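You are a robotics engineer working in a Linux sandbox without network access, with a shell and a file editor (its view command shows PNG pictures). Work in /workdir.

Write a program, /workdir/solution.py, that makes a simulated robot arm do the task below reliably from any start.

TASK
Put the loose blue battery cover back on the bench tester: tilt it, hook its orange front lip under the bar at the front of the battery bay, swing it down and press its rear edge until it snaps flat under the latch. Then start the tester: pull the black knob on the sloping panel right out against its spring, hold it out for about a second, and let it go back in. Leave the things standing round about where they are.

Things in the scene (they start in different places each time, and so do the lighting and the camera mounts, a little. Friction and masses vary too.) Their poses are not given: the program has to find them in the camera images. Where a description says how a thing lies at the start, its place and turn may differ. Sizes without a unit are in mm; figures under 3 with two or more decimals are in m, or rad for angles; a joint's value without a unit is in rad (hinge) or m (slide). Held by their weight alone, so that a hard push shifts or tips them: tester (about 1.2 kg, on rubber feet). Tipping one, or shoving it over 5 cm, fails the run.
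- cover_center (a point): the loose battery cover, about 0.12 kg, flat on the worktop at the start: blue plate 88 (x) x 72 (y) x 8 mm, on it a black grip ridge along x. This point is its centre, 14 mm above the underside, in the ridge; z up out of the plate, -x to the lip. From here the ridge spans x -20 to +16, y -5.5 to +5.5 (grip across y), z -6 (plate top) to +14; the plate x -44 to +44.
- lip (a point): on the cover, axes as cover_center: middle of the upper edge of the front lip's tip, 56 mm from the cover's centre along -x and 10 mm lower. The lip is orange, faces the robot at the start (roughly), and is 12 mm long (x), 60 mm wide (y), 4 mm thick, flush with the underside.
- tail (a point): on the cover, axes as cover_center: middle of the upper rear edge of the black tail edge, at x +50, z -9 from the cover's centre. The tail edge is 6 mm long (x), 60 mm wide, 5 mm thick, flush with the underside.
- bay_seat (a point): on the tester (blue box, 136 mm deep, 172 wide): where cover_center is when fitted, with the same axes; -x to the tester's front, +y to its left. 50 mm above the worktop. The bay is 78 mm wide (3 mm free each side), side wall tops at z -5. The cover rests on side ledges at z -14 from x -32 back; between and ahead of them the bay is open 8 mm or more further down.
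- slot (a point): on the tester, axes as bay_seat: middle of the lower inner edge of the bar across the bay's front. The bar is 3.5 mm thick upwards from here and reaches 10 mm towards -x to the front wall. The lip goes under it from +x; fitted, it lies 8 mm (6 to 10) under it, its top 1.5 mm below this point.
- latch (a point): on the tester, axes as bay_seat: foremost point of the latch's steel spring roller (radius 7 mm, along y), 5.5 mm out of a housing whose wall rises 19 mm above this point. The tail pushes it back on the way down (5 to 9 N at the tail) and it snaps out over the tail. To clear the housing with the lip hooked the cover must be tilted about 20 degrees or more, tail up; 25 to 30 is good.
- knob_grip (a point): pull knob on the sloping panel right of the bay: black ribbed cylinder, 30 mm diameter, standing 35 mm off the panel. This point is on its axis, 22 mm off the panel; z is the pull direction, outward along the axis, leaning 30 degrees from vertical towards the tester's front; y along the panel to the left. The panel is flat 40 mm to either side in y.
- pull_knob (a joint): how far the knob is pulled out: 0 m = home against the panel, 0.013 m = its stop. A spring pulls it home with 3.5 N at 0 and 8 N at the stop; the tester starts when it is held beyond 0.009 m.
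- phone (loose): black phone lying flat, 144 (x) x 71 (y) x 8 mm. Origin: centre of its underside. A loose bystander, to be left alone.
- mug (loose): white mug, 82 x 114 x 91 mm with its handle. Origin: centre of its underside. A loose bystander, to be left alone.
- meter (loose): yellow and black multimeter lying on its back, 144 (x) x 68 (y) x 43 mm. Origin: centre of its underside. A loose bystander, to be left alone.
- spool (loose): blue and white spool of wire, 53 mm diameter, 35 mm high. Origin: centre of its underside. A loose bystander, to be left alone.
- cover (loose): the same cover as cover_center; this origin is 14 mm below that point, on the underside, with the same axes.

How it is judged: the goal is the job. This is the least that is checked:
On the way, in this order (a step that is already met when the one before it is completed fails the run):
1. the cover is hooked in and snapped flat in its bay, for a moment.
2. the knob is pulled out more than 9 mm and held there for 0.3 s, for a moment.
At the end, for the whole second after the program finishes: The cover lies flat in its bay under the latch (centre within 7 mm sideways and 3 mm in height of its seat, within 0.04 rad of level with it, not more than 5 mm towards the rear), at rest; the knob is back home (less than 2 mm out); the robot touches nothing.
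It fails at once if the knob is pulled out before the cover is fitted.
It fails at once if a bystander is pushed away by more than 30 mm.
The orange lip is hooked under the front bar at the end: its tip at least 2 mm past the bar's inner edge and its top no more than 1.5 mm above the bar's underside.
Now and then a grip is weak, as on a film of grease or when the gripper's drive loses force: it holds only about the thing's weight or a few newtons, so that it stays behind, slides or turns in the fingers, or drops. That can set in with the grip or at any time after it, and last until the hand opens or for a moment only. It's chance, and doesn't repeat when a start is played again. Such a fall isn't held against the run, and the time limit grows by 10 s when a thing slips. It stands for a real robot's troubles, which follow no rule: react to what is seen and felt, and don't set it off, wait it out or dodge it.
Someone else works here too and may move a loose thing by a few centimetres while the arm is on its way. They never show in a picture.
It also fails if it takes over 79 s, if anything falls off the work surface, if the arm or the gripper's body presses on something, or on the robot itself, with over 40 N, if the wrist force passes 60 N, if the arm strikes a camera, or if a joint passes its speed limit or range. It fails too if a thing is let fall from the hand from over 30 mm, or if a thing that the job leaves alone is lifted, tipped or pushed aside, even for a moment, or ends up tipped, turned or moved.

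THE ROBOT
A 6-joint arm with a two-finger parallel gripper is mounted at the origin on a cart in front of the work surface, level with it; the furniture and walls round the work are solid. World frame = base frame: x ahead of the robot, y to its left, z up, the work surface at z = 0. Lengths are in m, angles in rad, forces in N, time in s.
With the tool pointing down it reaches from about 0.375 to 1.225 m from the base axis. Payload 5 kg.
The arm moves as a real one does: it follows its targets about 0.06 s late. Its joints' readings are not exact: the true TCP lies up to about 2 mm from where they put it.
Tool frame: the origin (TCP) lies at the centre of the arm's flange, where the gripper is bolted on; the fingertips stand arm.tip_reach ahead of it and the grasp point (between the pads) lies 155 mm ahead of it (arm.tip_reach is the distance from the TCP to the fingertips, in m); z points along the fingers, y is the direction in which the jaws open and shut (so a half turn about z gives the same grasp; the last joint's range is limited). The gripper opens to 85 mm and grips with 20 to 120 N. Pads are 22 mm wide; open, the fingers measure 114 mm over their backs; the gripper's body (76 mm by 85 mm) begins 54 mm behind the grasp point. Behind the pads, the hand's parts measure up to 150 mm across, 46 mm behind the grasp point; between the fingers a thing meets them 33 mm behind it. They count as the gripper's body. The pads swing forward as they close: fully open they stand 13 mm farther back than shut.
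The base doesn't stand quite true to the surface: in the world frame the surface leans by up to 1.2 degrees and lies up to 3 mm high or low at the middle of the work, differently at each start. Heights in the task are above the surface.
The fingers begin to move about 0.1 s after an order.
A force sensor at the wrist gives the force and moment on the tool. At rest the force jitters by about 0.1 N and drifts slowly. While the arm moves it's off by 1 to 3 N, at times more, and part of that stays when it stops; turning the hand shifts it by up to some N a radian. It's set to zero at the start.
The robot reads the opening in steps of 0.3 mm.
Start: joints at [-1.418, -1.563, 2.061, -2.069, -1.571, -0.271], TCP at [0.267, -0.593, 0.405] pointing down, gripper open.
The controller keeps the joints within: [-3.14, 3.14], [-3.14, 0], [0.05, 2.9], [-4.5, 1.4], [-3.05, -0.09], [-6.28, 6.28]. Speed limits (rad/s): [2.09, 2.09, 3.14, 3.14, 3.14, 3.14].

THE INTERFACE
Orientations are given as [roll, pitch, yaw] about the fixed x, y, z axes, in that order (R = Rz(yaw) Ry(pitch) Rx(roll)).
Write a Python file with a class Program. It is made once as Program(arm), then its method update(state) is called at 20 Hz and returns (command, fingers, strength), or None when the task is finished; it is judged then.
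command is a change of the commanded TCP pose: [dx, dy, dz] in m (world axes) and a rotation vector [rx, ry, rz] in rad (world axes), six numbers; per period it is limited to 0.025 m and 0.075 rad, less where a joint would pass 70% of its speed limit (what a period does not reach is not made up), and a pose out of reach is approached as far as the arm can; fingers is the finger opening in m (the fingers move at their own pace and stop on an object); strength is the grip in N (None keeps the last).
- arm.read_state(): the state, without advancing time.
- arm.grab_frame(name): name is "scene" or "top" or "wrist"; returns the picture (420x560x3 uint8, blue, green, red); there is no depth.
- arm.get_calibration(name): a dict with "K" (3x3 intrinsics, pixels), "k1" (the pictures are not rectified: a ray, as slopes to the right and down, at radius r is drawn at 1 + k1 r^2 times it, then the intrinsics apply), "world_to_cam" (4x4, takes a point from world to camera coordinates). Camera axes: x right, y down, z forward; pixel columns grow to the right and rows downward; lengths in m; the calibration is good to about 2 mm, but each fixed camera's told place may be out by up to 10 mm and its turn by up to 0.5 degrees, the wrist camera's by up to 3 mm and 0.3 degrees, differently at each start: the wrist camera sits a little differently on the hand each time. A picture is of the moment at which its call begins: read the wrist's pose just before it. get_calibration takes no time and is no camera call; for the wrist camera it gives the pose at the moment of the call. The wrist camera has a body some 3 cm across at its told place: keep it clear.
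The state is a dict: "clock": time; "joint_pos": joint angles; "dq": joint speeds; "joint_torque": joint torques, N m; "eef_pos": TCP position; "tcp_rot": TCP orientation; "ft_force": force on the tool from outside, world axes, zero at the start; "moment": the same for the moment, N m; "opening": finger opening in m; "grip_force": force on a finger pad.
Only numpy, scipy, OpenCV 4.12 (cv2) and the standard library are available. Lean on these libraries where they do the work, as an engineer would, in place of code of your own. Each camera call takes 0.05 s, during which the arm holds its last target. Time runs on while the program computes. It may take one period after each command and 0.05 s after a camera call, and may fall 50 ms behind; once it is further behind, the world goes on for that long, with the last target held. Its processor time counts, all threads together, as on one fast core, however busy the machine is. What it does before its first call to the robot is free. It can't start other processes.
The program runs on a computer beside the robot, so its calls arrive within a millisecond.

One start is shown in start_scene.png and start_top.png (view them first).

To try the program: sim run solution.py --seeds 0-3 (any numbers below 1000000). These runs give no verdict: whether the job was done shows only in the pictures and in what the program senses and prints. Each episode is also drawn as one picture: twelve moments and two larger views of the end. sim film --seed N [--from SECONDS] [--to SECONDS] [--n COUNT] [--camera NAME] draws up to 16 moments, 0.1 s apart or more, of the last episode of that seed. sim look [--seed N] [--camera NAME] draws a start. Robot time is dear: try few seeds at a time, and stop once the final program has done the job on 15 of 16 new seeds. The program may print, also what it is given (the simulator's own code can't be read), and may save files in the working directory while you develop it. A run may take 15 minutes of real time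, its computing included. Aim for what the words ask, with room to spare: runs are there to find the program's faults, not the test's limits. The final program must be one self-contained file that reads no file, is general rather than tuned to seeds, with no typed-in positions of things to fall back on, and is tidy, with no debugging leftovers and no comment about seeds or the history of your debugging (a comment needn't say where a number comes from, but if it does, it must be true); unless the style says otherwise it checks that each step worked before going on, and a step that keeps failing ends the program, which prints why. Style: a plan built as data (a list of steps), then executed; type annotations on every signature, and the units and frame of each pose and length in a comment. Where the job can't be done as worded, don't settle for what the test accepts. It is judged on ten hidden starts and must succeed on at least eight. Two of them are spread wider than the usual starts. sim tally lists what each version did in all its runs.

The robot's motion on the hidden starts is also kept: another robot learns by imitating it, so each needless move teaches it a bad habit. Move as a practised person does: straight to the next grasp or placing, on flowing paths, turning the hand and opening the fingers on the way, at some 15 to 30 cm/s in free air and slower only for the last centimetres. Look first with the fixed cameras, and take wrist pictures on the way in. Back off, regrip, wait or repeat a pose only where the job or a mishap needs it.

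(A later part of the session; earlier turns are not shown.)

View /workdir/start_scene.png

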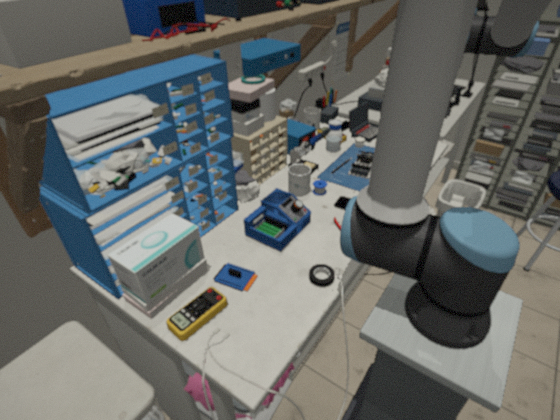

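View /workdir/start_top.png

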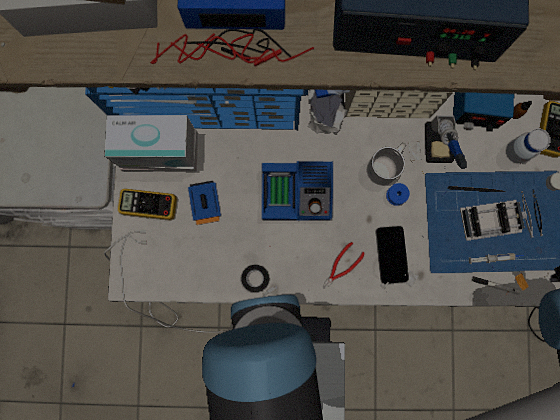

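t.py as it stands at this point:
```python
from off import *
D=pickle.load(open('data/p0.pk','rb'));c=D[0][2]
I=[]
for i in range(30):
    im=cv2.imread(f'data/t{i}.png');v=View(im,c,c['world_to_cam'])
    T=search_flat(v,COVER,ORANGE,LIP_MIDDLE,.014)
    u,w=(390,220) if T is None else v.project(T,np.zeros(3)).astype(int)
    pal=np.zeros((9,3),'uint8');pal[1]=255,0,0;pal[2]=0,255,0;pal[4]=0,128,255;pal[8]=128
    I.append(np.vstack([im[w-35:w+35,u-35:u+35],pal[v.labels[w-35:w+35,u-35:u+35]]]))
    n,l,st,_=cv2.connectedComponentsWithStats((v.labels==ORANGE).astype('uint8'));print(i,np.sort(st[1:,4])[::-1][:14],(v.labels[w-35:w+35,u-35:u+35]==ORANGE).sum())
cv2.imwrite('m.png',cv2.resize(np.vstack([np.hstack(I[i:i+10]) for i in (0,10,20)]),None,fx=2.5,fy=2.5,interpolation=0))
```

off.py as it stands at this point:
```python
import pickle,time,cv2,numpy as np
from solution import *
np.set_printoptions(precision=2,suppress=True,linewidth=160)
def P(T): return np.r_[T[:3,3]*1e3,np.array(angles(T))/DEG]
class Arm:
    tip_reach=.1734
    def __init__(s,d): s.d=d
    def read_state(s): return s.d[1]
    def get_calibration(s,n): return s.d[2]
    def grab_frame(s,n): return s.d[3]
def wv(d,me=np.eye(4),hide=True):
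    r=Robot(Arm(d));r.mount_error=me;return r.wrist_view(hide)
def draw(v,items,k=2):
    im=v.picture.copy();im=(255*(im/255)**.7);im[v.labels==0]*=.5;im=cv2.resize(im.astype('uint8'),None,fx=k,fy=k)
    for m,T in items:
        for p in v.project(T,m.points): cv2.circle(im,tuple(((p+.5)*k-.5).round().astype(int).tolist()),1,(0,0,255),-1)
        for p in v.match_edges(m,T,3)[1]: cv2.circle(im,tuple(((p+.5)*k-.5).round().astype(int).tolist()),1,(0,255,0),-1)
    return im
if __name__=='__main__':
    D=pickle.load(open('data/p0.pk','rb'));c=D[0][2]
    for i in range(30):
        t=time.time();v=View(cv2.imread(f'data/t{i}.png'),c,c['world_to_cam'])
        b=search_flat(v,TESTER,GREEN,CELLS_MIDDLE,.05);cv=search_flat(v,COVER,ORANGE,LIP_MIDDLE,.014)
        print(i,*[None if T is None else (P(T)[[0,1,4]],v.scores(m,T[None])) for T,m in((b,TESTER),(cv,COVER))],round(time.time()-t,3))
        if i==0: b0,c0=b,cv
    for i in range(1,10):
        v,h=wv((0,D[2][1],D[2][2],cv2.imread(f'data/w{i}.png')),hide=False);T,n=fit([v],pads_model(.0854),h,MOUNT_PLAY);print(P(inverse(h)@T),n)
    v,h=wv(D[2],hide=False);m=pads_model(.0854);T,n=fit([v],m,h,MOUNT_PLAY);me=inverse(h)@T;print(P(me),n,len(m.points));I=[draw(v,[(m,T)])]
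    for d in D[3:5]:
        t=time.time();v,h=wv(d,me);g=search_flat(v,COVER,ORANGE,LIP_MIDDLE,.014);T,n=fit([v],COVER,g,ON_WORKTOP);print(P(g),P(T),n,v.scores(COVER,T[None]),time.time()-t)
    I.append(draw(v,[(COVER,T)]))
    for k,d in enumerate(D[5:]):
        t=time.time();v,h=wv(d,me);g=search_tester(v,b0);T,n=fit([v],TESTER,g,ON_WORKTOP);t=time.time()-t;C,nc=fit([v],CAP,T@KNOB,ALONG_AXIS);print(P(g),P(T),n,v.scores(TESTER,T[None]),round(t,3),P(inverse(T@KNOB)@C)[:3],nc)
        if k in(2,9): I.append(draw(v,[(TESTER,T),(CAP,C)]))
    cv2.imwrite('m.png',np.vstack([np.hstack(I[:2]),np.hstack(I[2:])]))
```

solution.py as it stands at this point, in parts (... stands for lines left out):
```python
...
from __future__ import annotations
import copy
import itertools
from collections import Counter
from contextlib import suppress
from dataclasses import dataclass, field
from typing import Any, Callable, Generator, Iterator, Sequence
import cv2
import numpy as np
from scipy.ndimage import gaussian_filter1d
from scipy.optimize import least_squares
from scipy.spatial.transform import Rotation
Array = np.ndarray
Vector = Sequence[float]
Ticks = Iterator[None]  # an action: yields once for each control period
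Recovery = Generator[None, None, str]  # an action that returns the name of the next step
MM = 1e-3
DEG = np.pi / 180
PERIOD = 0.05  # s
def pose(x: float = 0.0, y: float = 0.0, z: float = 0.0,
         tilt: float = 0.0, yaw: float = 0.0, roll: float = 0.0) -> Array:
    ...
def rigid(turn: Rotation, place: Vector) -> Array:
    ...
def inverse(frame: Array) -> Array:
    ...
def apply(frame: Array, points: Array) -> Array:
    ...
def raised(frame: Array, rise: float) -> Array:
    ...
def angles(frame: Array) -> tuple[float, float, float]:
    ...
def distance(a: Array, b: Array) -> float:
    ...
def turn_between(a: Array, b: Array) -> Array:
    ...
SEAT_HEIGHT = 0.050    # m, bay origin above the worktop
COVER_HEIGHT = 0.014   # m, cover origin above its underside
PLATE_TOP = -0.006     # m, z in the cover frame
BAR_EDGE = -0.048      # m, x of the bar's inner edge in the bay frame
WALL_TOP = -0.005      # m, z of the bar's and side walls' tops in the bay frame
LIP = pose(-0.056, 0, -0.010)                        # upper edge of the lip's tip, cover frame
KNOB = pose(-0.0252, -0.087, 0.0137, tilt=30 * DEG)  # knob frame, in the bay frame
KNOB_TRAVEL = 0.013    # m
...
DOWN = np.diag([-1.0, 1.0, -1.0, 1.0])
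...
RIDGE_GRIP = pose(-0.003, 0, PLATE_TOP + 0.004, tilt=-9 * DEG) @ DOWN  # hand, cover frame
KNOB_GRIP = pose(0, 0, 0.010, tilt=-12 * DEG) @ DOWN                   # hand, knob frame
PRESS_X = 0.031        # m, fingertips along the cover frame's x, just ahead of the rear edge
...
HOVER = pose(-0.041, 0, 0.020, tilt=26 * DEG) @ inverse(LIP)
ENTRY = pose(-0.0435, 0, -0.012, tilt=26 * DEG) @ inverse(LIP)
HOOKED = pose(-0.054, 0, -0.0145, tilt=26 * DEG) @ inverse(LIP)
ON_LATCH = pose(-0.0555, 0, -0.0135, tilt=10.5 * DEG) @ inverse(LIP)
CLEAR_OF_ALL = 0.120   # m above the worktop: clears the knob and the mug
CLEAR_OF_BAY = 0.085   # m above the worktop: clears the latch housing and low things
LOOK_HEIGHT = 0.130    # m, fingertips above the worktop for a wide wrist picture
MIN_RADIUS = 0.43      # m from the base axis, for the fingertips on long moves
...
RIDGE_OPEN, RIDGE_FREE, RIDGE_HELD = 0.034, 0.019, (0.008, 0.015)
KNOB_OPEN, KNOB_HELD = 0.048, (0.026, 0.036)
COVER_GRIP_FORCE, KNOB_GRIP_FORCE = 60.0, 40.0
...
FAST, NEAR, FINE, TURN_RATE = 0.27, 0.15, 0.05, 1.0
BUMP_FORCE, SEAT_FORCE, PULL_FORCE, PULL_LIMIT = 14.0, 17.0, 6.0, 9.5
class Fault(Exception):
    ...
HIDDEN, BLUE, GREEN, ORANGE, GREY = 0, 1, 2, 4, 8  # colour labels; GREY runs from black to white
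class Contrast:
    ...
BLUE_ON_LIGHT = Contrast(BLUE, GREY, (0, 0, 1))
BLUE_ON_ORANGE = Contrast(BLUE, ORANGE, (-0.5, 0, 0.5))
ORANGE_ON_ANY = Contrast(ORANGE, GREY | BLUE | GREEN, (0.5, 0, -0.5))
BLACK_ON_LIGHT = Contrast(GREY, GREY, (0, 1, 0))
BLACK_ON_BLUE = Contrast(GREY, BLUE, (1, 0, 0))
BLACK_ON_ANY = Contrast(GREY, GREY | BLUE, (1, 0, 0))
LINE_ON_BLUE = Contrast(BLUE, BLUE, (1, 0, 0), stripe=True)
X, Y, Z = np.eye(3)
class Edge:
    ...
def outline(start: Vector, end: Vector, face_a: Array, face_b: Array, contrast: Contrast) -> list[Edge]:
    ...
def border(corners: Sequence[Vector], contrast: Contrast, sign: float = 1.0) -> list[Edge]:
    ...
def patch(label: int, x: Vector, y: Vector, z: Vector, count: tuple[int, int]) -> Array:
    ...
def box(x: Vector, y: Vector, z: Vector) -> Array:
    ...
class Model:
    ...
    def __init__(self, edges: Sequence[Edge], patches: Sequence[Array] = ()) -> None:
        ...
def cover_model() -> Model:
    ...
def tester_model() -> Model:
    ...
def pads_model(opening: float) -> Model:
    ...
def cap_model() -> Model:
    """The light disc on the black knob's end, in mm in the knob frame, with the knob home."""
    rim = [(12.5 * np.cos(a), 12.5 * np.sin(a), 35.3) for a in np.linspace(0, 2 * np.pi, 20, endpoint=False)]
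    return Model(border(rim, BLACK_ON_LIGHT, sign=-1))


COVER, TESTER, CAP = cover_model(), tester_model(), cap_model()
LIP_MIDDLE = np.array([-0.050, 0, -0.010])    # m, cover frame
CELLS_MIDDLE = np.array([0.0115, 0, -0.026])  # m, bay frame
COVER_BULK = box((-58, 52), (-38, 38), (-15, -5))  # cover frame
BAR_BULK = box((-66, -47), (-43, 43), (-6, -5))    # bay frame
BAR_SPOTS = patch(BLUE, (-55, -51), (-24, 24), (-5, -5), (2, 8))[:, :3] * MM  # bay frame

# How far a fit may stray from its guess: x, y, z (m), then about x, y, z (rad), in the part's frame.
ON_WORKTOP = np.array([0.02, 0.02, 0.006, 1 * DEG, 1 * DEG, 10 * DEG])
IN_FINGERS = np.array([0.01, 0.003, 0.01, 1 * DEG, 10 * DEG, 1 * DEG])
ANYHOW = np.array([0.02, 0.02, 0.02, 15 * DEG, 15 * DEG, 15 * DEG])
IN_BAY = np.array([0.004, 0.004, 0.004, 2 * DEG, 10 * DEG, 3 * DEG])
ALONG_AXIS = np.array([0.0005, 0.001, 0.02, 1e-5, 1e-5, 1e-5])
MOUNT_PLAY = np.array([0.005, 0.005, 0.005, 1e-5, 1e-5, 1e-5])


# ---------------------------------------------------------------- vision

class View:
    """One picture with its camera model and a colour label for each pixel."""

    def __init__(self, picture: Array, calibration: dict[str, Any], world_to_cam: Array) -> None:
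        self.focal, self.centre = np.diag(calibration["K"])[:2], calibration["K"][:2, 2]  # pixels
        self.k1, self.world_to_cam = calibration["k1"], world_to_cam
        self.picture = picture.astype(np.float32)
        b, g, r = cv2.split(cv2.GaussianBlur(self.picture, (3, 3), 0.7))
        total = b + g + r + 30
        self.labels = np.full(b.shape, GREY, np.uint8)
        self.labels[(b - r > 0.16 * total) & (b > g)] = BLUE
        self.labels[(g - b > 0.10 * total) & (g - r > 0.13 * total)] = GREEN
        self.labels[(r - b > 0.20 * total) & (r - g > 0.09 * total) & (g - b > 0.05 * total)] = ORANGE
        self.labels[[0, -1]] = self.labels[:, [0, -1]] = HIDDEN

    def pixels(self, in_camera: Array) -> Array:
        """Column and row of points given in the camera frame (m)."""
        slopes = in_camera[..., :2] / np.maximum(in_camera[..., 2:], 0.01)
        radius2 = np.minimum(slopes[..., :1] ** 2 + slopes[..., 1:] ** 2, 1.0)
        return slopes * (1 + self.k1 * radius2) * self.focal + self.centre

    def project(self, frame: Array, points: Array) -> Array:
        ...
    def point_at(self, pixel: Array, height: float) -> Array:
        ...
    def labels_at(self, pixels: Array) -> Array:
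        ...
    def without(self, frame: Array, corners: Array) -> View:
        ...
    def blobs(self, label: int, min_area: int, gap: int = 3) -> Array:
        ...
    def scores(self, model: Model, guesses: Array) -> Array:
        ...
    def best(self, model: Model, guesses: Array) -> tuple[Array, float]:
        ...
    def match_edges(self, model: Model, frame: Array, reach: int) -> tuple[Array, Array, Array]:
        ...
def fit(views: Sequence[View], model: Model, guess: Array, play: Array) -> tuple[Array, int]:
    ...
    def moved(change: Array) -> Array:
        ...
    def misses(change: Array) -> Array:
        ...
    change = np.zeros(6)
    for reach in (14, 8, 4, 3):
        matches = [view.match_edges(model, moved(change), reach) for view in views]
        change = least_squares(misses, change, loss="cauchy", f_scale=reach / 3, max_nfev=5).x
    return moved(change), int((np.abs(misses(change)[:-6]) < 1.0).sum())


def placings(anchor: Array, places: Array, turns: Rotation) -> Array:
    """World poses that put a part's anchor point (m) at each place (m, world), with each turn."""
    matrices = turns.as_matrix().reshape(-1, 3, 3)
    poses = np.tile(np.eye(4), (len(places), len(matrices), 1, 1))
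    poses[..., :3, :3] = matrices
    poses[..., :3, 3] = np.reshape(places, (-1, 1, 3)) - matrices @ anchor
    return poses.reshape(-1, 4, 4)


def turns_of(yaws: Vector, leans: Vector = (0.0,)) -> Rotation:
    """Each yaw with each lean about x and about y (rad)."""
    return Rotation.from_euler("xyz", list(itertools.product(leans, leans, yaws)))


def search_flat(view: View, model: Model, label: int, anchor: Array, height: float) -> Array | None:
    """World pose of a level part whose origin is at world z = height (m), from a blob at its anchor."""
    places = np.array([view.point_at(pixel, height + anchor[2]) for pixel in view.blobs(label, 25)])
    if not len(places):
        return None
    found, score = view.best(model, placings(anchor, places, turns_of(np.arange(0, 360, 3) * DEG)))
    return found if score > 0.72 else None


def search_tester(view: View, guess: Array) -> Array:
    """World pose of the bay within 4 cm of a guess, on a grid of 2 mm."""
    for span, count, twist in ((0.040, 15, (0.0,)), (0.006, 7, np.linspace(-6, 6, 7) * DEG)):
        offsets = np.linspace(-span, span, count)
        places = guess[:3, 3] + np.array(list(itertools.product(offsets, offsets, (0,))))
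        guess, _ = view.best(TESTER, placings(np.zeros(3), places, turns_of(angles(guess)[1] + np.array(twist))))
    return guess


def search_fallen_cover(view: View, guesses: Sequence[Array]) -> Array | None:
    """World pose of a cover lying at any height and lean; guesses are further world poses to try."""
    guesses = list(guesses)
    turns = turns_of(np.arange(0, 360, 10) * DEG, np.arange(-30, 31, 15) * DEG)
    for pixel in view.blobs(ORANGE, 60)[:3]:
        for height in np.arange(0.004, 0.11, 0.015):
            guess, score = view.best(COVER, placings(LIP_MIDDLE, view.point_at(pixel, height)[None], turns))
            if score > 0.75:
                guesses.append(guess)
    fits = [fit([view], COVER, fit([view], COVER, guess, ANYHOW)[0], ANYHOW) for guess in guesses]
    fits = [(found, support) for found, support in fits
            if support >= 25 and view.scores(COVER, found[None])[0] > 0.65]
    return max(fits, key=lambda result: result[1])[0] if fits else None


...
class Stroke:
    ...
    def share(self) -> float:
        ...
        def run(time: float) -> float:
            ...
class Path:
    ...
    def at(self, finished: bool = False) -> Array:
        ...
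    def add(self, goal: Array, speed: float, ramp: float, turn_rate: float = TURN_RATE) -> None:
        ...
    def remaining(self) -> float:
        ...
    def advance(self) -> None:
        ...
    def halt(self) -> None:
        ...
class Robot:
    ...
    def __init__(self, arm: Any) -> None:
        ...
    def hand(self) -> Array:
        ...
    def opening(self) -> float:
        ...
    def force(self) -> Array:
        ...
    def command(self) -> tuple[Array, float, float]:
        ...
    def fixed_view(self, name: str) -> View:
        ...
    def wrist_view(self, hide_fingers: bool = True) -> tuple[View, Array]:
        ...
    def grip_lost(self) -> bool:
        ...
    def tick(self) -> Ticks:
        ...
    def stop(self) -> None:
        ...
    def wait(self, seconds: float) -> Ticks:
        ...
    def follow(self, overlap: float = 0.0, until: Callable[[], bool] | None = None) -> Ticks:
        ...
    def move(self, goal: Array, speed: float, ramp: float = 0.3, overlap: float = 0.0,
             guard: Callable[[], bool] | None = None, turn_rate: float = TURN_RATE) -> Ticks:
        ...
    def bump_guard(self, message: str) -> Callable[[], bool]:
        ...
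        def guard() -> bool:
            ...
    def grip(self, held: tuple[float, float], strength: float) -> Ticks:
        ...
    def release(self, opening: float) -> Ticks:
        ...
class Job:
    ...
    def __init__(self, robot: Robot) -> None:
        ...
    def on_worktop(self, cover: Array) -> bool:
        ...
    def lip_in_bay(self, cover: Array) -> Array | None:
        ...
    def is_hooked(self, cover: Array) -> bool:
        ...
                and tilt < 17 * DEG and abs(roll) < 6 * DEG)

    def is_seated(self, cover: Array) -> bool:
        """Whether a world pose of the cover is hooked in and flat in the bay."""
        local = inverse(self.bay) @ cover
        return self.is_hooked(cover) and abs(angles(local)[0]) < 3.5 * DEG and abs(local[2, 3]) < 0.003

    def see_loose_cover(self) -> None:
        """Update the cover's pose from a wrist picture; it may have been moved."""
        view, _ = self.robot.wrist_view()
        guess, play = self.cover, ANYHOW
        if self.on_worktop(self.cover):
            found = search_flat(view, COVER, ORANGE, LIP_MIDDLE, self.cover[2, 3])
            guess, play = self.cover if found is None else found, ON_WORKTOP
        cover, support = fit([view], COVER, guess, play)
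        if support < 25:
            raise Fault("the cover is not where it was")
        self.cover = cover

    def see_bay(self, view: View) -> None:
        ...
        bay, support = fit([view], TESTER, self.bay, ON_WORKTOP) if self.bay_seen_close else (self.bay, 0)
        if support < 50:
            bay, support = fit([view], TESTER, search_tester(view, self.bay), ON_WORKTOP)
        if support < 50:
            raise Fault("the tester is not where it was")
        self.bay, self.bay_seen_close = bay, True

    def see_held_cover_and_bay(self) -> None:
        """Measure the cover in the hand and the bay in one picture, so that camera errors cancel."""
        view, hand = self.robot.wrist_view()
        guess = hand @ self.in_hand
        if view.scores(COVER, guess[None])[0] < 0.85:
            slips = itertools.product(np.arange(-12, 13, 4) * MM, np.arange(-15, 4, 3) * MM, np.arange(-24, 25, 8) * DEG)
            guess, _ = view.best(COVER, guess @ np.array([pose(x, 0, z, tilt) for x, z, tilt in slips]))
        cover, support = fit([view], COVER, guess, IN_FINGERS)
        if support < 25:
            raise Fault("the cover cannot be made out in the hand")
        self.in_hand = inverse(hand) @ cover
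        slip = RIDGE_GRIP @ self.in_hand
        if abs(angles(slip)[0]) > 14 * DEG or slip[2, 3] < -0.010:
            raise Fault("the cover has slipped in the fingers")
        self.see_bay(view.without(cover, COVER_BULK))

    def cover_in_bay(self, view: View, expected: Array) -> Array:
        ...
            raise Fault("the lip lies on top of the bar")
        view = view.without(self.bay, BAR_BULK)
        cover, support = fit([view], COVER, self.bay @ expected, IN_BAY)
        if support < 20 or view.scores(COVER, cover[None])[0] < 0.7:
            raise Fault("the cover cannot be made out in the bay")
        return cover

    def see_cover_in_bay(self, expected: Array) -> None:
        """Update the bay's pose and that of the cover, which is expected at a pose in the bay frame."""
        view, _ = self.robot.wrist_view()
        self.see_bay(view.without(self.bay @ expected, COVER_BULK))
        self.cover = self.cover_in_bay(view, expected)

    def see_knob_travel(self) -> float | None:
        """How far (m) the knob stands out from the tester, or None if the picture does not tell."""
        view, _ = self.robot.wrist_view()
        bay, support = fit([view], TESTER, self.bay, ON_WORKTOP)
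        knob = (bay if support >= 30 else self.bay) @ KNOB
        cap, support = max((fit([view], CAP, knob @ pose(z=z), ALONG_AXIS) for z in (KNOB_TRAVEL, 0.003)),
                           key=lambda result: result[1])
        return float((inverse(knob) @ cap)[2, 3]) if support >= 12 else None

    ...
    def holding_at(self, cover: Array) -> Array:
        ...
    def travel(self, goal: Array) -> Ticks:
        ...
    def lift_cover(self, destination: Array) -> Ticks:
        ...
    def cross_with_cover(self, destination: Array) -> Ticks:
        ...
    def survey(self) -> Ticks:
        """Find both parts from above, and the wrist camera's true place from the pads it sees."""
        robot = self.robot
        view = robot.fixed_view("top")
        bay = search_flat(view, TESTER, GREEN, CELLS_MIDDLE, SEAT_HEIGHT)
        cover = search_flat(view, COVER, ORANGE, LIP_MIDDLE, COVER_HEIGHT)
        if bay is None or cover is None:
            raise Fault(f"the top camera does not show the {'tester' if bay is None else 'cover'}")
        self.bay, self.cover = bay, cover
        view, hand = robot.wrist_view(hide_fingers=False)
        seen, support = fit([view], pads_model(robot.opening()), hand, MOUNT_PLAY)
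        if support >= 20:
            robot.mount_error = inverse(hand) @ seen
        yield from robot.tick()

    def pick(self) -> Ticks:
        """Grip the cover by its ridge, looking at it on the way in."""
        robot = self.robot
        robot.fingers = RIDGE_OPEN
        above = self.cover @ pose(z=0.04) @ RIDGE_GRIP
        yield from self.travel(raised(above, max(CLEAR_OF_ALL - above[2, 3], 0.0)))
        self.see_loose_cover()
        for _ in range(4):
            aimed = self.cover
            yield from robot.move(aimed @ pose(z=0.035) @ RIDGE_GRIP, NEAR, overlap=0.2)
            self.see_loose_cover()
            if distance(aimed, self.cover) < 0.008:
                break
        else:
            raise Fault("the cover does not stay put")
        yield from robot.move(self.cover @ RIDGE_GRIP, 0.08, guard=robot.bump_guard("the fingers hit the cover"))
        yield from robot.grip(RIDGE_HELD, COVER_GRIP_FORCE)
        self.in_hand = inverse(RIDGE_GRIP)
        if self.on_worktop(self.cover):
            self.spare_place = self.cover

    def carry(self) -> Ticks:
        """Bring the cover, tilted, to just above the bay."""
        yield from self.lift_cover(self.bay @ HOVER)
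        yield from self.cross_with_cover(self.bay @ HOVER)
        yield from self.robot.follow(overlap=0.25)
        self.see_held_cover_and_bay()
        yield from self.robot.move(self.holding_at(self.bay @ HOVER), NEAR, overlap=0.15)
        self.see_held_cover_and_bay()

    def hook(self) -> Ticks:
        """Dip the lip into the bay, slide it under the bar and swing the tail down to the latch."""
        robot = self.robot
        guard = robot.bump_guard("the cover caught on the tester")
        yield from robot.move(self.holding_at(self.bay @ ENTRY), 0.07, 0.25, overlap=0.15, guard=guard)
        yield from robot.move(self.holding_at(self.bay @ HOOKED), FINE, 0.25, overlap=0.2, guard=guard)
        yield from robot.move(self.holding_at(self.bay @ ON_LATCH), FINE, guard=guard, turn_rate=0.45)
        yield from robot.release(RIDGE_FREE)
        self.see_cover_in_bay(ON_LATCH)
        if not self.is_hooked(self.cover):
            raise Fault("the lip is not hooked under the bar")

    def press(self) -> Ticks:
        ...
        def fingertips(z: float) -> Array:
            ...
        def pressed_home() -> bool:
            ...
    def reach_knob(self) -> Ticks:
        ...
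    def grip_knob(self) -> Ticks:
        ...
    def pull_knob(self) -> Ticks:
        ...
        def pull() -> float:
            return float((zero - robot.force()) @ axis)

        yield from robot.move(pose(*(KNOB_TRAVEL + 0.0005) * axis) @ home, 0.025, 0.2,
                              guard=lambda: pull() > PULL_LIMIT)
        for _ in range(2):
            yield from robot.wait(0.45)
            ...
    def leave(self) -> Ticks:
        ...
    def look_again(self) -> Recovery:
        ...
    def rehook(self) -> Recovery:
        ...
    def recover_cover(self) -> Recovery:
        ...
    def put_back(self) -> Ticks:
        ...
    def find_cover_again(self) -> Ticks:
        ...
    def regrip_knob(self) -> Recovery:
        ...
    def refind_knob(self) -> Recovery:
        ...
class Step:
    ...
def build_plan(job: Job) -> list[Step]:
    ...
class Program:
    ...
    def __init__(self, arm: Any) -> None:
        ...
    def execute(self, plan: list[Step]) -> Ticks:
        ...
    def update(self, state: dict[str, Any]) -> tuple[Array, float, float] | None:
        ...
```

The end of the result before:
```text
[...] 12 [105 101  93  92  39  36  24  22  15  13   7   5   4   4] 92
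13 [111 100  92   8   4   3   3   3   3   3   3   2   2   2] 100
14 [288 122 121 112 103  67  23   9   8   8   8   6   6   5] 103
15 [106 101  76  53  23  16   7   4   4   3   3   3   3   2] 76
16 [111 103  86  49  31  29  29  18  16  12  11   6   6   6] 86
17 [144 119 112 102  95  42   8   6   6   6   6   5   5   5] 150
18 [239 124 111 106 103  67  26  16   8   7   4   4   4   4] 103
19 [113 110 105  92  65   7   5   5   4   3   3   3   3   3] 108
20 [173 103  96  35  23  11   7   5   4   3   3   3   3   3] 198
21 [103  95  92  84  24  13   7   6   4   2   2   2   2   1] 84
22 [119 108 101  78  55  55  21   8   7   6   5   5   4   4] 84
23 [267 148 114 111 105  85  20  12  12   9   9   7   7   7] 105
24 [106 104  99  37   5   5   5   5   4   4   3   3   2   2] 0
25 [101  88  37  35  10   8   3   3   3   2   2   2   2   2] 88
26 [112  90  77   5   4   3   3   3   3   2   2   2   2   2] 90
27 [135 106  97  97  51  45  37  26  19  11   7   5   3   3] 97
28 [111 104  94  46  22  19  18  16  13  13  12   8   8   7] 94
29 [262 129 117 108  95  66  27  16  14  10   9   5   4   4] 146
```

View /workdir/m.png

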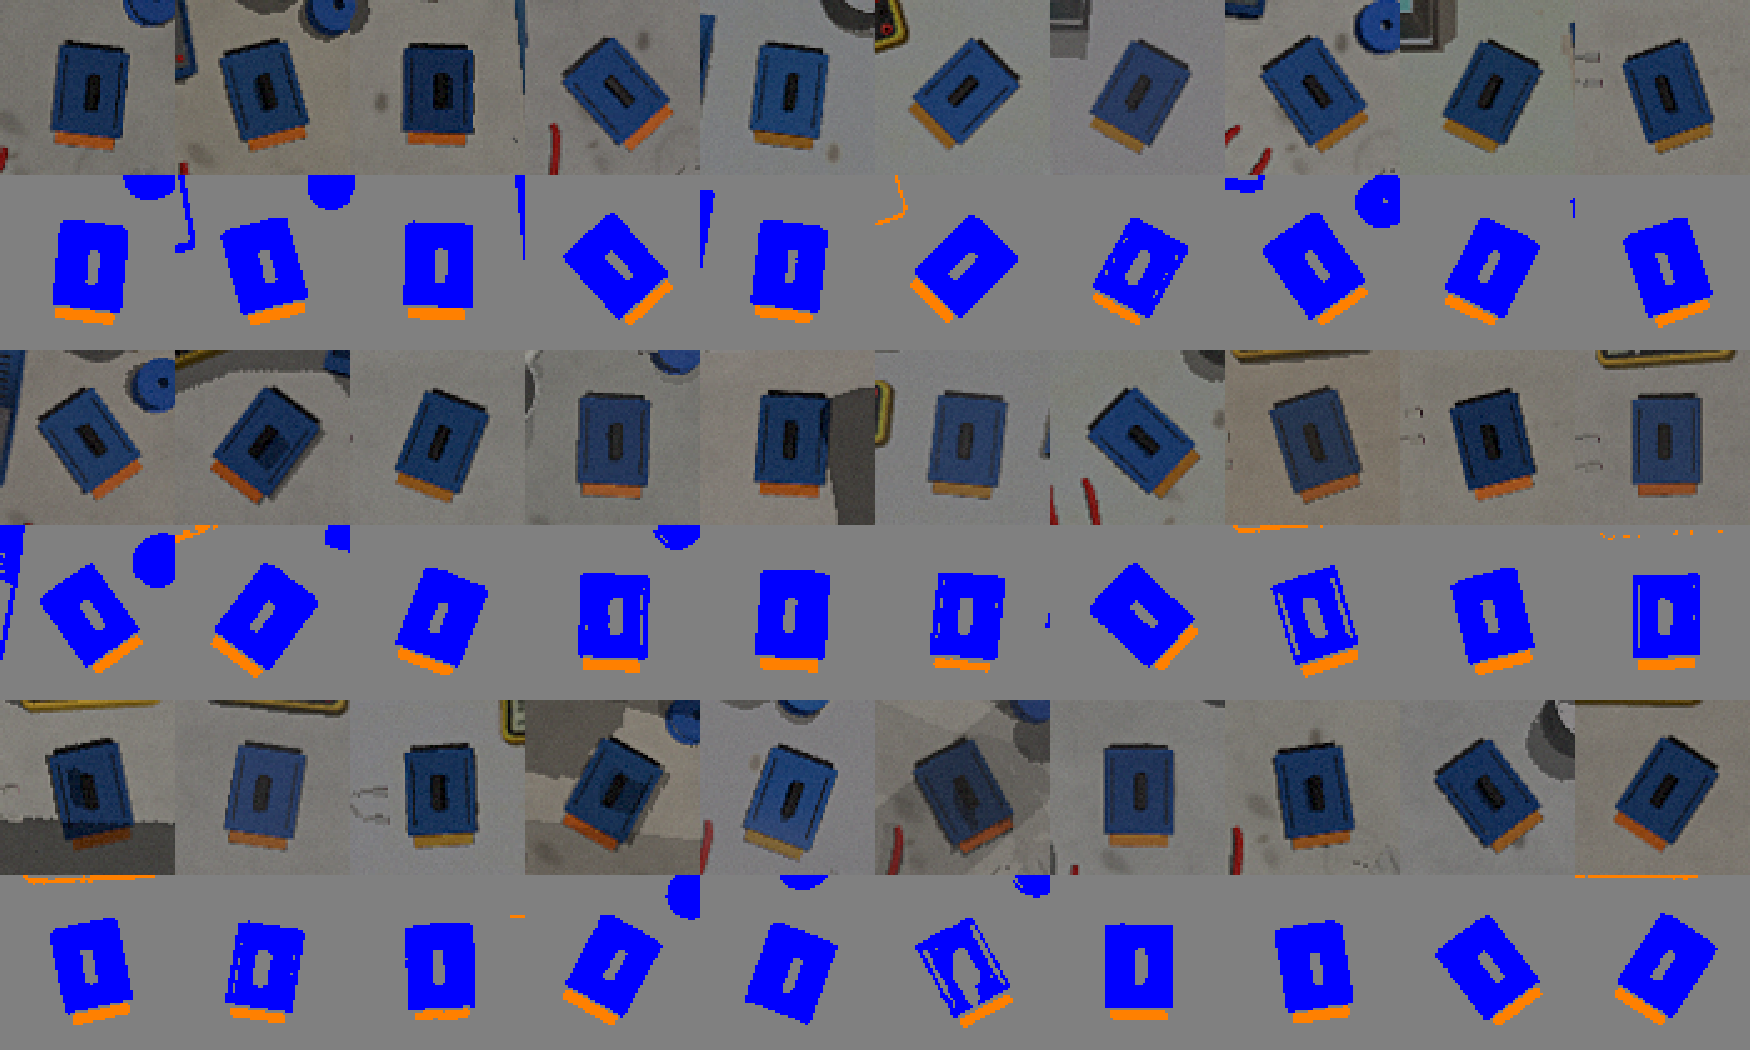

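```bash
cd /workdir; python3 - <<'E'
s=open('solution.py').read()
a=s.index("        b, g, r = cv2.split");b=s.index("    def pixels(")
s=s[:a]+"        self.labels = colour_labels(self.picture)\n\n"+s[b:]
s=s.replace('''class View:
''','''def colour_labels(picture: Array) -> Array:
    """A colour label for each pixel, whatever the haze, the light's tint and the shadows."""
    smooth = cv2.GaussianBlur(picture, (3, 3), 0.7)
    sample = smooth[::4, ::4].reshape(-1, 3)
    darkest = sample.min(1)
    haze = np.percentile(darkest, 1)
    white = np.median(sample[darkest >= np.percentile(darkest, 92)], axis=0) - haze
    b, g, r = (np.maximum(plane - haze, 0) / level for plane, level in zip(cv2.split(smooth), white))
    total = b + g + r + 0.25
    labels = np.full(b.shape, GREY, np.uint8)
    labels[(b - r > 0.14 * total) & (b > g)] = BLUE
    labels[(g - b > 0.06 * total) & (g - r > 0.12 * total)] = GREEN
    labels[(r - b > 0.18 * total) & (r - g > 0.03 * total) & (g - b > 0.03 * total)] = ORANGE
    labels[[0, -1]] = labels[:, [0, -1]] = HIDDEN
    return labels


class View:
''')
a=s.index("def search_flat");b=s.index("def search_tester")
s=s[:a]+'''def search_flat(view: View, model: Model, marks: dict[int, Array], height: float) -> Array | None:
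    """World pose of a level part with its origin at world z = height (m), tried at each blob like its marks."""
    turns = turns_of(np.arange(0, 360, 3) * DEG)
    for label, mark in marks.items():
        places = np.array([view.point_at(pixel, height + mark[2]) for pixel in view.blobs(label, 25)])
        if len(places):
            found, score = view.best(model, placings(mark, places, turns))
            if score > 0.76:
                return found
    return None


'''+s[b:]
s=s.replace('''LIP_MIDDLE = np.array([-0.050, 0, -0.010])    # m, cover frame
CELLS_MIDDLE = np.array([0.0115, 0, -0.026])  # m, bay frame
''','''# The middles of the parts' coloured areas, by label.
COVER_MARKS = {ORANGE: np.array([-0.050, 0, -0.010]), BLUE: np.array([0, 0, PLATE_TOP])}  # m, cover frame
TESTER_MARKS = {GREEN: np.array([0.0115, 0, -0.026])}                                     # m, bay frame
''').replace("ORANGE, LIP_MIDDLE","COVER_MARKS").replace("GREEN, CELLS_MIDDLE","TESTER_MARKS").replace("placings(LIP_MIDDLE","placings(COVER_MARKS[ORANGE]")
a=s.index("def fit(");b=s.index("def placings")
s=s[:a]+'''def fit(view: View, model: Model, guess: Array, play: Array) -> tuple[Array, int]:
    """Refine a world pose on the edges in a view; also returns how many edge points agree with it."""
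    def moved(change: Array) -> Array:
        return guess @ rigid(Rotation.from_rotvec(change[3:] * play[3:]), change[:3] * play[:3])

    def misses(change: Array) -> Array:
        return ((view.project(moved(change), points) - found) * normals).sum(1)

    def costs(change: Array) -> Array:
        tolerance = reach / 4  # pixels; misses beyond it count less and less
        return np.concatenate([tolerance * np.arctan(misses(change) / tolerance), change])

    solution = np.zeros(6)
    for reach in (14, 8, 4, 3):
        points, found, normals = view.match_edges(model, moved(solution), reach)
        solution = least_squares(costs, solution, max_nfev=8).x
    return moved(solution), int((np.abs(misses(solution)) < 1.0).sum())


'''+s[b:]
s=s.replace("fit([view],","fit(view,").replace("12.5 * np.cos(a), 12.5 *","12 * np.cos(a), 12 *")
open('solution.py','w').write(s)
E
sed -i 's/ORANGE,LIP_MIDDLE/COVER_MARKS/g;s/GREEN,CELLS_MIDDLE/TESTER_MARKS/g;s/fit(\[v\]/fit(v/g' off.py t.py; python3 t.py >/dev/null; cp m.png z.png; OMP_NUM_THREADS=1 python3 off.py
```

View /workdir/z.png

```text
0 (array([541.67,  83.2 , -15.  ]), array([0.99])) (array([ 423.32, -243.36,   -6.  ]), array([1.])) 0.026
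1 (array([533.42,   7.94,  12.  ]), array([0.97])) (array([ 488.38, -208.46,   12.  ]), array([0.99])) 0.024
2 (array([545.15,  61.91, -12.  ]), array([0.94])) (array([ 502.17, -263.12,   -3.  ]), array([1.])) 0.021
3 (array([521.19,  46.25,   6.  ]), array([0.99])) (array([ 434.09, -181.26,   42.  ]), array([1.])) 0.017
4 (array([535.04,  68.6 , -12.  ]), array([0.99])) (array([ 521.28, -154.56,   -9.  ]), array([0.96])) 0.021
5 (array([496.92, -20.7 ,  -6.  ]), array([0.94])) (array([452.77, 207.77, -45.  ]), array([1.])) 0.022
6 (array([576.61, -19.55,  -6.  ]), array([0.98])) (array([541.87, 183.45, -30.  ]), array([0.98])) 0.021
7 (array([594.87,  22.61,  -6.  ]), array([0.97])) (array([ 441.48, -153.41,   36.  ]), array([1.])) 0.022
8 (array([528.79,  53.51,   9.  ]), array([0.97])) (array([534.41, 189.85, -27.  ]), array([1.])) 0.02
9 (array([494.  ,  35.61, -12.  ]), array([0.98])) (array([406.39, 269.12,  18.  ]), array([0.99])) 0.021
10 (array([526.03,  12.32,  -9.  ]), array([0.98])) (array([ 497.07, -195.7 ,   36.  ]), array([1.])) 0.02
11 (array([513.09, 135.92, -15.  ]), array([0.98])) (array([391.77, 254.86, -39.  ]), array([0.96])) 0.021
12 (array([473.9 , -63.05, -12.  ]), array([0.94])) (array([413.76, 270.22, -21.  ]), array([1.])) 0.021
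13 (array([527.81,  98.95,  -6.  ]), array([1.])) (array([ 510.86, -231.88,   -3.  ]), array([0.98])) 0.021
14 (array([515.14,  53.41,  12.  ]), array([0.99])) (array([399.5 , 257.96,  -3.  ]), array([0.98])) 0.02
15 (array([528.73,  27.96, -12.  ]), array([0.99])) (array([493.98, 166.29,  -6.  ]), array([1.])) 0.022
16 (array([554.21, 143.26,  -6.  ]), array([0.95])) (array([ 462.22, -129.47,   45.  ]), array([0.99])) 0.02
17 (array([543.54,  60.4 ,  -3.  ]), array([0.99])) (array([436.98, 273.14,  18.  ]), array([0.96])) 0.023
18 (array([502.2 ,  15.96, -12.  ]), array([0.95])) (array([404.88, 271.09,  15.  ]), array([1.])) 0.022
19 (array([526.38,  24.55, -12.  ]), array([0.94])) (array([425.45, 288.73,   0.  ]), array([1.])) 0.022
20 (array([484.19,  68.12,   0.  ]), array([0.99])) (array([429.65, 299.62,  12.  ]), array([0.99])) 0.021
21 (array([511.37, -30.62, -12.  ]), array([0.95])) (array([406.15, 277.49,  -9.  ]), array([1.])) 0.021
22 (array([464.69,  19.04,   3.  ]), array([0.98])) (array([424.75, 296.98,   3.  ]), array([1.])) 0.021
23 (array([588.37,  31.29, -15.  ]), array([0.95])) (array([ 471.5 , -193.38,  -30.  ]), array([0.99])) 0.022
24 (array([499.86,  82.74,   0.  ]), array([1.])) (array([ 449.8 , -252.54,  -21.  ]), array([0.98])) 0.022
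25 (array([509.91,  95.48,  -6.  ]), array([1.])) (array([ 426.3, -189. ,   27. ]), array([0.98])) 0.024
26 (array([575.43, 142.75,   3.  ]), array([0.99])) (array([ 470.23, -166.85,    0.  ]), array([1.])) 0.021
27 (array([607.25, 110.54,  -6.  ]), array([0.95])) (array([ 429.61, -183.9 ,    6.  ]), array([0.99])) 0.023
28 (array([571.29,  95.67, -12.  ]), array([0.99])) (array([ 528.69, -155.15,   36.  ]), array([1.])) 0.02
29 (array([486.97, -64.1 , -12.  ]), array([0.98])) (array([415.39, 253.17, -33.  ]), array([1.])) 0.021
[-1.02 -1.74 -3.51  0.   -0.    0.  ] 37
[-2.29  0.58 -2.36  0.    0.   -0.  ] 37
[ 0.3   0.37 -4.29  0.    0.   -0.  ] 40
[ 0.68  0.32 -0.95  0.   -0.    0.  ] 40
[ 1.99  0.93 -1.54  0.    0.   -0.  ] 40
[ 0.14  1.23 -4.98  0.   -0.    0.  ] 40
[ 0.2  -0.6  -3.71  0.   -0.    0.  ] 40
[-0.75 -0.91 -3.27  0.    0.   -0.  ] 37
[ 0.07  1.41 -3.78 -0.    0.   -0.  ] 40
[-1.45  1.3  -4.07  0.   -0.    0.  ] 37 40
[ 418.58 -247.04   14.     -0.     -6.      0.  ] [ 418.7  -247.54   10.74    0.38   -7.04   -0.26] 149 [1.] 0.024985790252685547
[ 418.59 -246.02   14.     -0.     -6.      0.  ] [ 418.69 -246.69   11.18    0.42   -6.92   -0.17] 108 [1.] 0.022781848907470703
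[531.95  79.2   50.    -0.   -15.     0.  ] [534.91  81.92  50.03  -0.37 -13.88  -0.24] 226 [0.92] 0.032 [-0.35 -0.1  -0.72] 38
[533.95  79.2   50.    -0.   -13.     0.  ] [535.28  81.92  50.7   -0.5  -13.97  -0.61] 210 [1.] 0.03 [-0.48 -0.62 -1.03] 38
[533.95  83.2   50.    -0.   -13.     0.  ] [535.51  81.8   50.39  -0.72 -14.07  -0.33] 269 [1.] 0.031 [-0.69 -0.45 -1.07] 40
[529.95  81.2   50.    -0.   -13.     0.  ] [535.56  82.27  51.21  -0.93 -14.17  -0.25] 191 [1.] 0.033 [ 0. -0.  0.] 0
[533.95  81.2   50.    -0.   -11.     0.  ] [535.04  82.2   49.96  -0.87 -14.08  -0.82] 184 [0.88] 0.031 [-0.25 -0.72 -0.74] 40
[535.95  79.2   50.    -0.   -13.     0.  ] [535.14  82.94  50.24  -0.6  -13.91   0.49] 176 [0.95] 0.032 [ 0. -0.  0.] 0
[533.95  79.2   50.    -0.   -13.     0.  ] [535.23  82.03  50.36  -0.54 -14.07  -0.77] 169 [0.98] 0.029 [-0.31 -0.97 -1.13] 39
[533.95  83.2   50.    -0.   -13.     0.  ] [536.07  82.77  49.81  -0.26 -13.87   0.09] 192 [0.96] 0.032 [-0.17 -0.64  0.14] 28
[533.95  79.2   50.    -0.   -15.     0.  ] [535.58  82.14  51.14   0.15 -14.02  -0.56] 237 [0.98] 0.033 [-0.42 -1.19 -2.31] 40
[533.95  79.2   50.    -0.   -15.     0.  ] [535.46  82.64  51.27   0.19 -14.01  -0.47] 196 [0.99] 0.033 [-0.3  -1.44 -2.31] 40
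```

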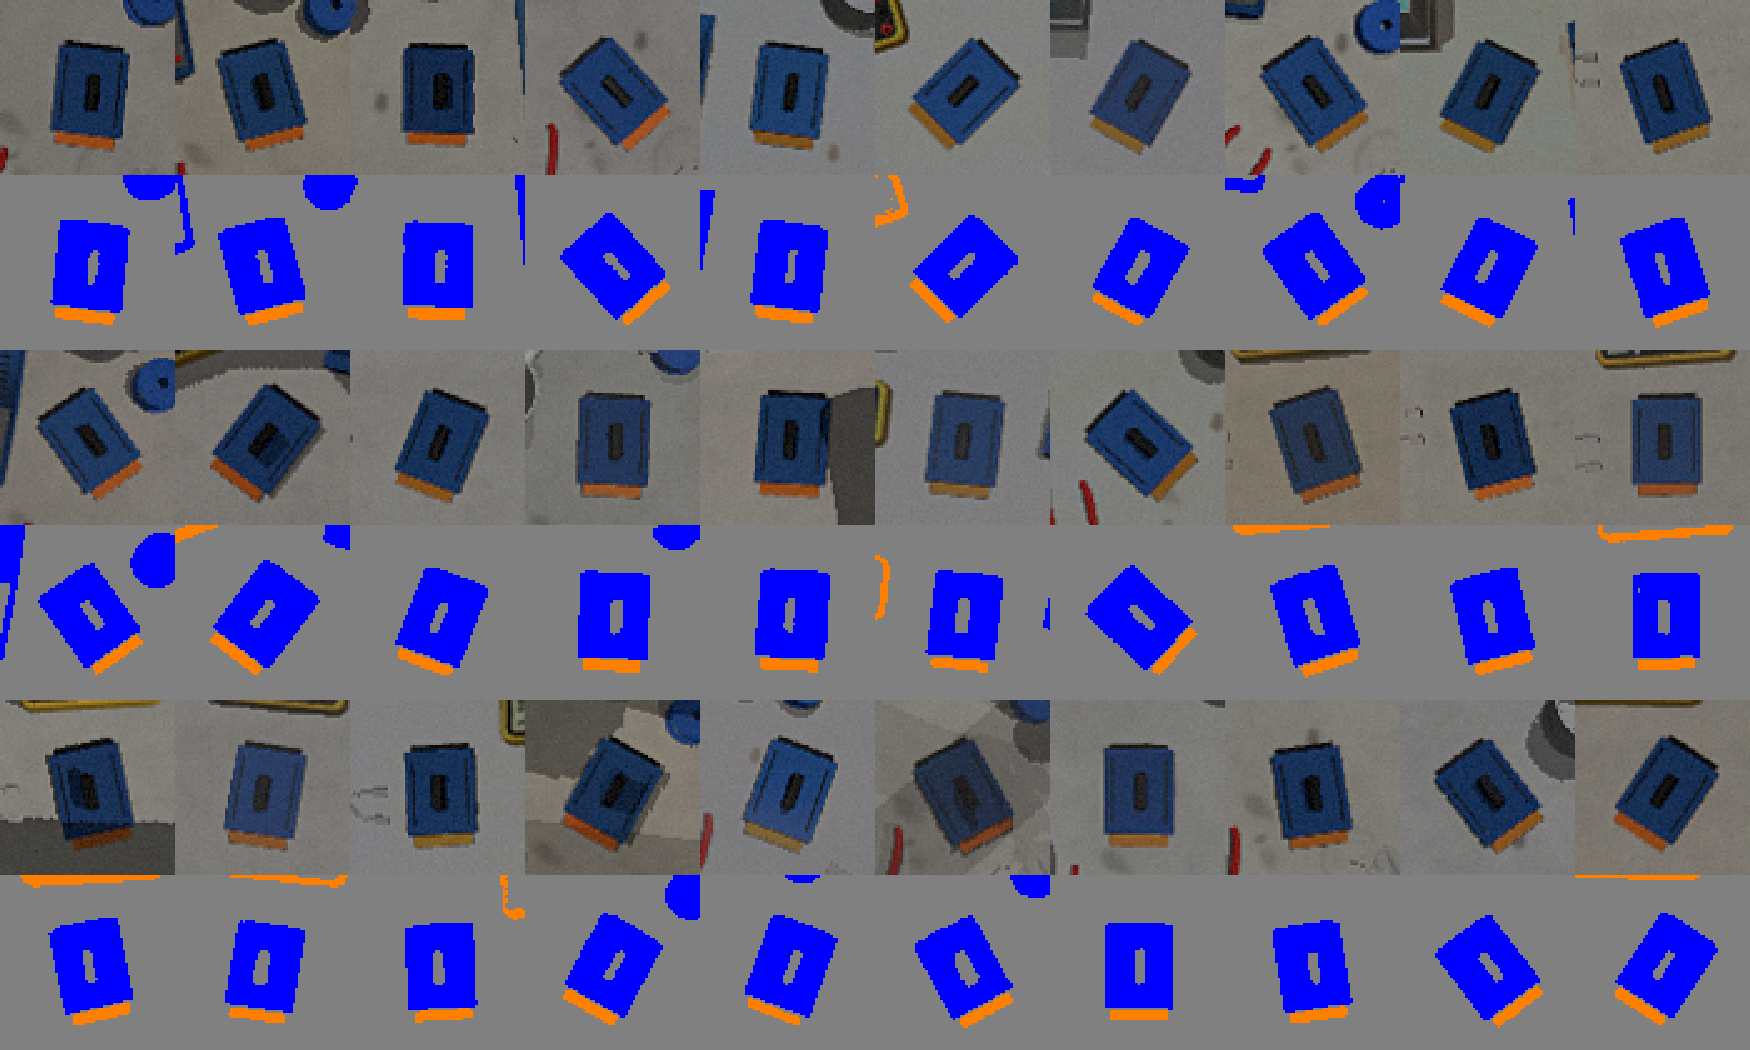

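```bash
cd /workdir; sed -i 's/12 \* np.cos(a), 12 \*/11.8 * np.cos(a), 11.8 */' solution.py
cat > harness.txt <<'E'

# ======== development harness
import pickle,time,hashlib
np.set_printoptions(precision=1,suppress=True,linewidth=170)
def P(T): return np.r_[T[:3,3]*1e3,np.array(angles(T))/DEG]
_P=Program
LOG=[];SNAP=[];CUR=[None]
class _Arm:
    def __init__(s,a): s.a=a;s.tip_reach=a.tip_reach;s.read_state=a.read_state;s.get_calibration=a.get_calibration
    def grab_frame(s,n):
        st=s.a.read_state();c=s.a.get_calibration(n);im=s.a.grab_frame(n);j=CUR[0].job
        SNAP.append((n,st,c,im,dict(bay=j.bay,cover=j.cover,in_hand=j.in_hand,me=j.robot.mount_error,step=CUR[0].step)));return im
def _wrap(name):
    f=getattr(Job,name)
    def g(s,*a):
        t=time.process_time()
        try: r=f(s,*a)
        finally:
            b=inverse(s.bay);m={'see_loose_cover':lambda:P(s.cover),'see_held_cover_and_bay':lambda:(P(RIDGE_GRIP@s.in_hand),P(s.bay)),'see_cover_in_bay':lambda:(P(b@s.cover),P(b@s.cover@LIP)[:3],P(s.bay))}.get(name,lambda:r)()
            if VERB: print(f"{s.robot.state['clock']:.2f}",name[4:14],*(m if isinstance(m,tuple) else [m]),SUP[-3:],f'{time.process_time()-t:.3f}')
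            SUP.clear()
        return r
    setattr(Job,name,g)
SUP=[];_fit=fit
def fit(*a):
    r=_fit(*a);SUP.append(r[1]);return r
for n in ('see_loose_cover','see_held_cover_and_bay','see_cover_in_bay','see_knob_travel'): _wrap(n)
class Program(_P):
    step=''
    def __init__(s,arm):
        CUR[0]=s;super().__init__(_Arm(arm));s.t0=0
        plan=[Step(p.name,(lambda p=p:s.run(p)),p.recovery,p.tries) for p in build_plan(s.job)];s.ticks=s.execute(plan)
    def run(s,p):
        s.step=p.name;s.t0=s.robot.state['clock']
        yield from p.action()
        if p.name=='survey': print('mount',P(s.robot.mount_error)[:3],'id',s.id(),'cover',P(s.job.cover),'bay',P(s.job.bay))
    def id(s): return '%d_%d'%(SNAP[0][2]['K'][0,0]*100,SNAP[0][2]['K'][0,2]*100)
    def update(s,st):
        r=super().update(st)
        if r is not None: r=INJECT(s,st,r)
        LOG.append((s.step,st,r,s.robot.hand(),s.robot.path.at(),s.job.bay))
        if r is None or st['clock']>76:
            pickle.dump((LOG,SNAP),open(f'data/r{s.id()}.pk','wb'));return None
        return r
VERB=True
def INJECT(s,st,r): return r
E
cat > touch.txt <<'E'
_grip=Robot.grip
def grip(s,held,strength):
    if held==RIDGE_HELD:
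        j=CUR[0].job;s.fingers=.02;yield from s.wait(.6);z=s.force();g=s.path.at()
        yield from s.move(raised(g,-.01),.004,guard=lambda:(s.force()-z)[2]>3)
        print('touch',P(inverse(j.cover)@s.hand()@DOWN),s.force()-z)
        yield from s.move(raised(s.path.at(),.002),.02)
    yield from _grip(s,held,strength)
Robot.grip=grip
E
cat solution.py harness.txt touch.txt > dev.py; sim run dev.py --seeds 0
```

```text
seed 0: ran (22.5 s)
  peaks (forces smoothed over 0.04 s; joint_speed as a share of its limit): {'wrist_N': 25.02, 'joint_speed': 0.42}
  printed:
    mount [-1.5  1.3 -4. ] id 54346_28396 cover [ 423.3 -243.4   14.    -0.    -6.     0. ] bay [541.7  83.2  50.   -0.  -15.    0. ]
    2.35 loose_cove [ 418.9 -247.    10.3    0.5   -7.    -0.8] [40, 146] 0.034
    3.05 loose_cove [ 418.6 -246.7   11.1    0.4   -7.    -0.2] [108] 0.039
    touch [-2.5 -0.5 -1.7 -8.9 -0.  -0.1] [-1.7  1.8  5.8]
    7.60 held_cover [-0.3  0.1 -2.3 -1.4  0.2 -0.6] [536.5  81.2  50.9  -0.3 -14.4  -0.2] [83, 250] 0.045
    8.20 held_cover [-0.3  0.1 -2.3 -1.4  0.2 -0.8] [536.6  81.5  50.9  -0.4 -14.6  -0.5] [82, 224] 0.038
    10.25 cover_in_b [-1.  -0.9  5.9 12.5 -0.8  0.2] [-53.5  -0.2 -15.9] [535.6  82.6  51.5   0.3 -14.1  -0.4] [157, 39] 0.042
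    12.00 cover_in_b [-1.1 -0.7 -1.3  1.2 -0.1  0.4] [-56.9  -0.6 -12.5] [535.5  82.3  51.4   0.2 -14.1  -0.5] [234, 75] 0.051
    14.35 knob_trave 0.00031514905027302254 [98, 21, 21] 0.047
    pull knob: the knob did not stay out
    16.05 knob_trave 0.00032657490747226015 [99, 21, 21] 0.048
    pull knob: the knob did not stay out
    17.75 knob_trave 0.00031303888223233045 [98, 21, 21] 0.052
    pull knob: the knob did not stay out
    19.45 knob_trave 0.00036636297254560857 [97, 21, 21] 0.050
    pull knob: the knob did not stay out
    21.15 knob_trave 0.0003524572373652668 [97, 21, 21] 0.051
    pull knob: the knob did not stay out
    giving up: 'pull knob' failed 5 times
seed 0 drawn, picture: /workdir/pics/film_3_0.png
1 run
```

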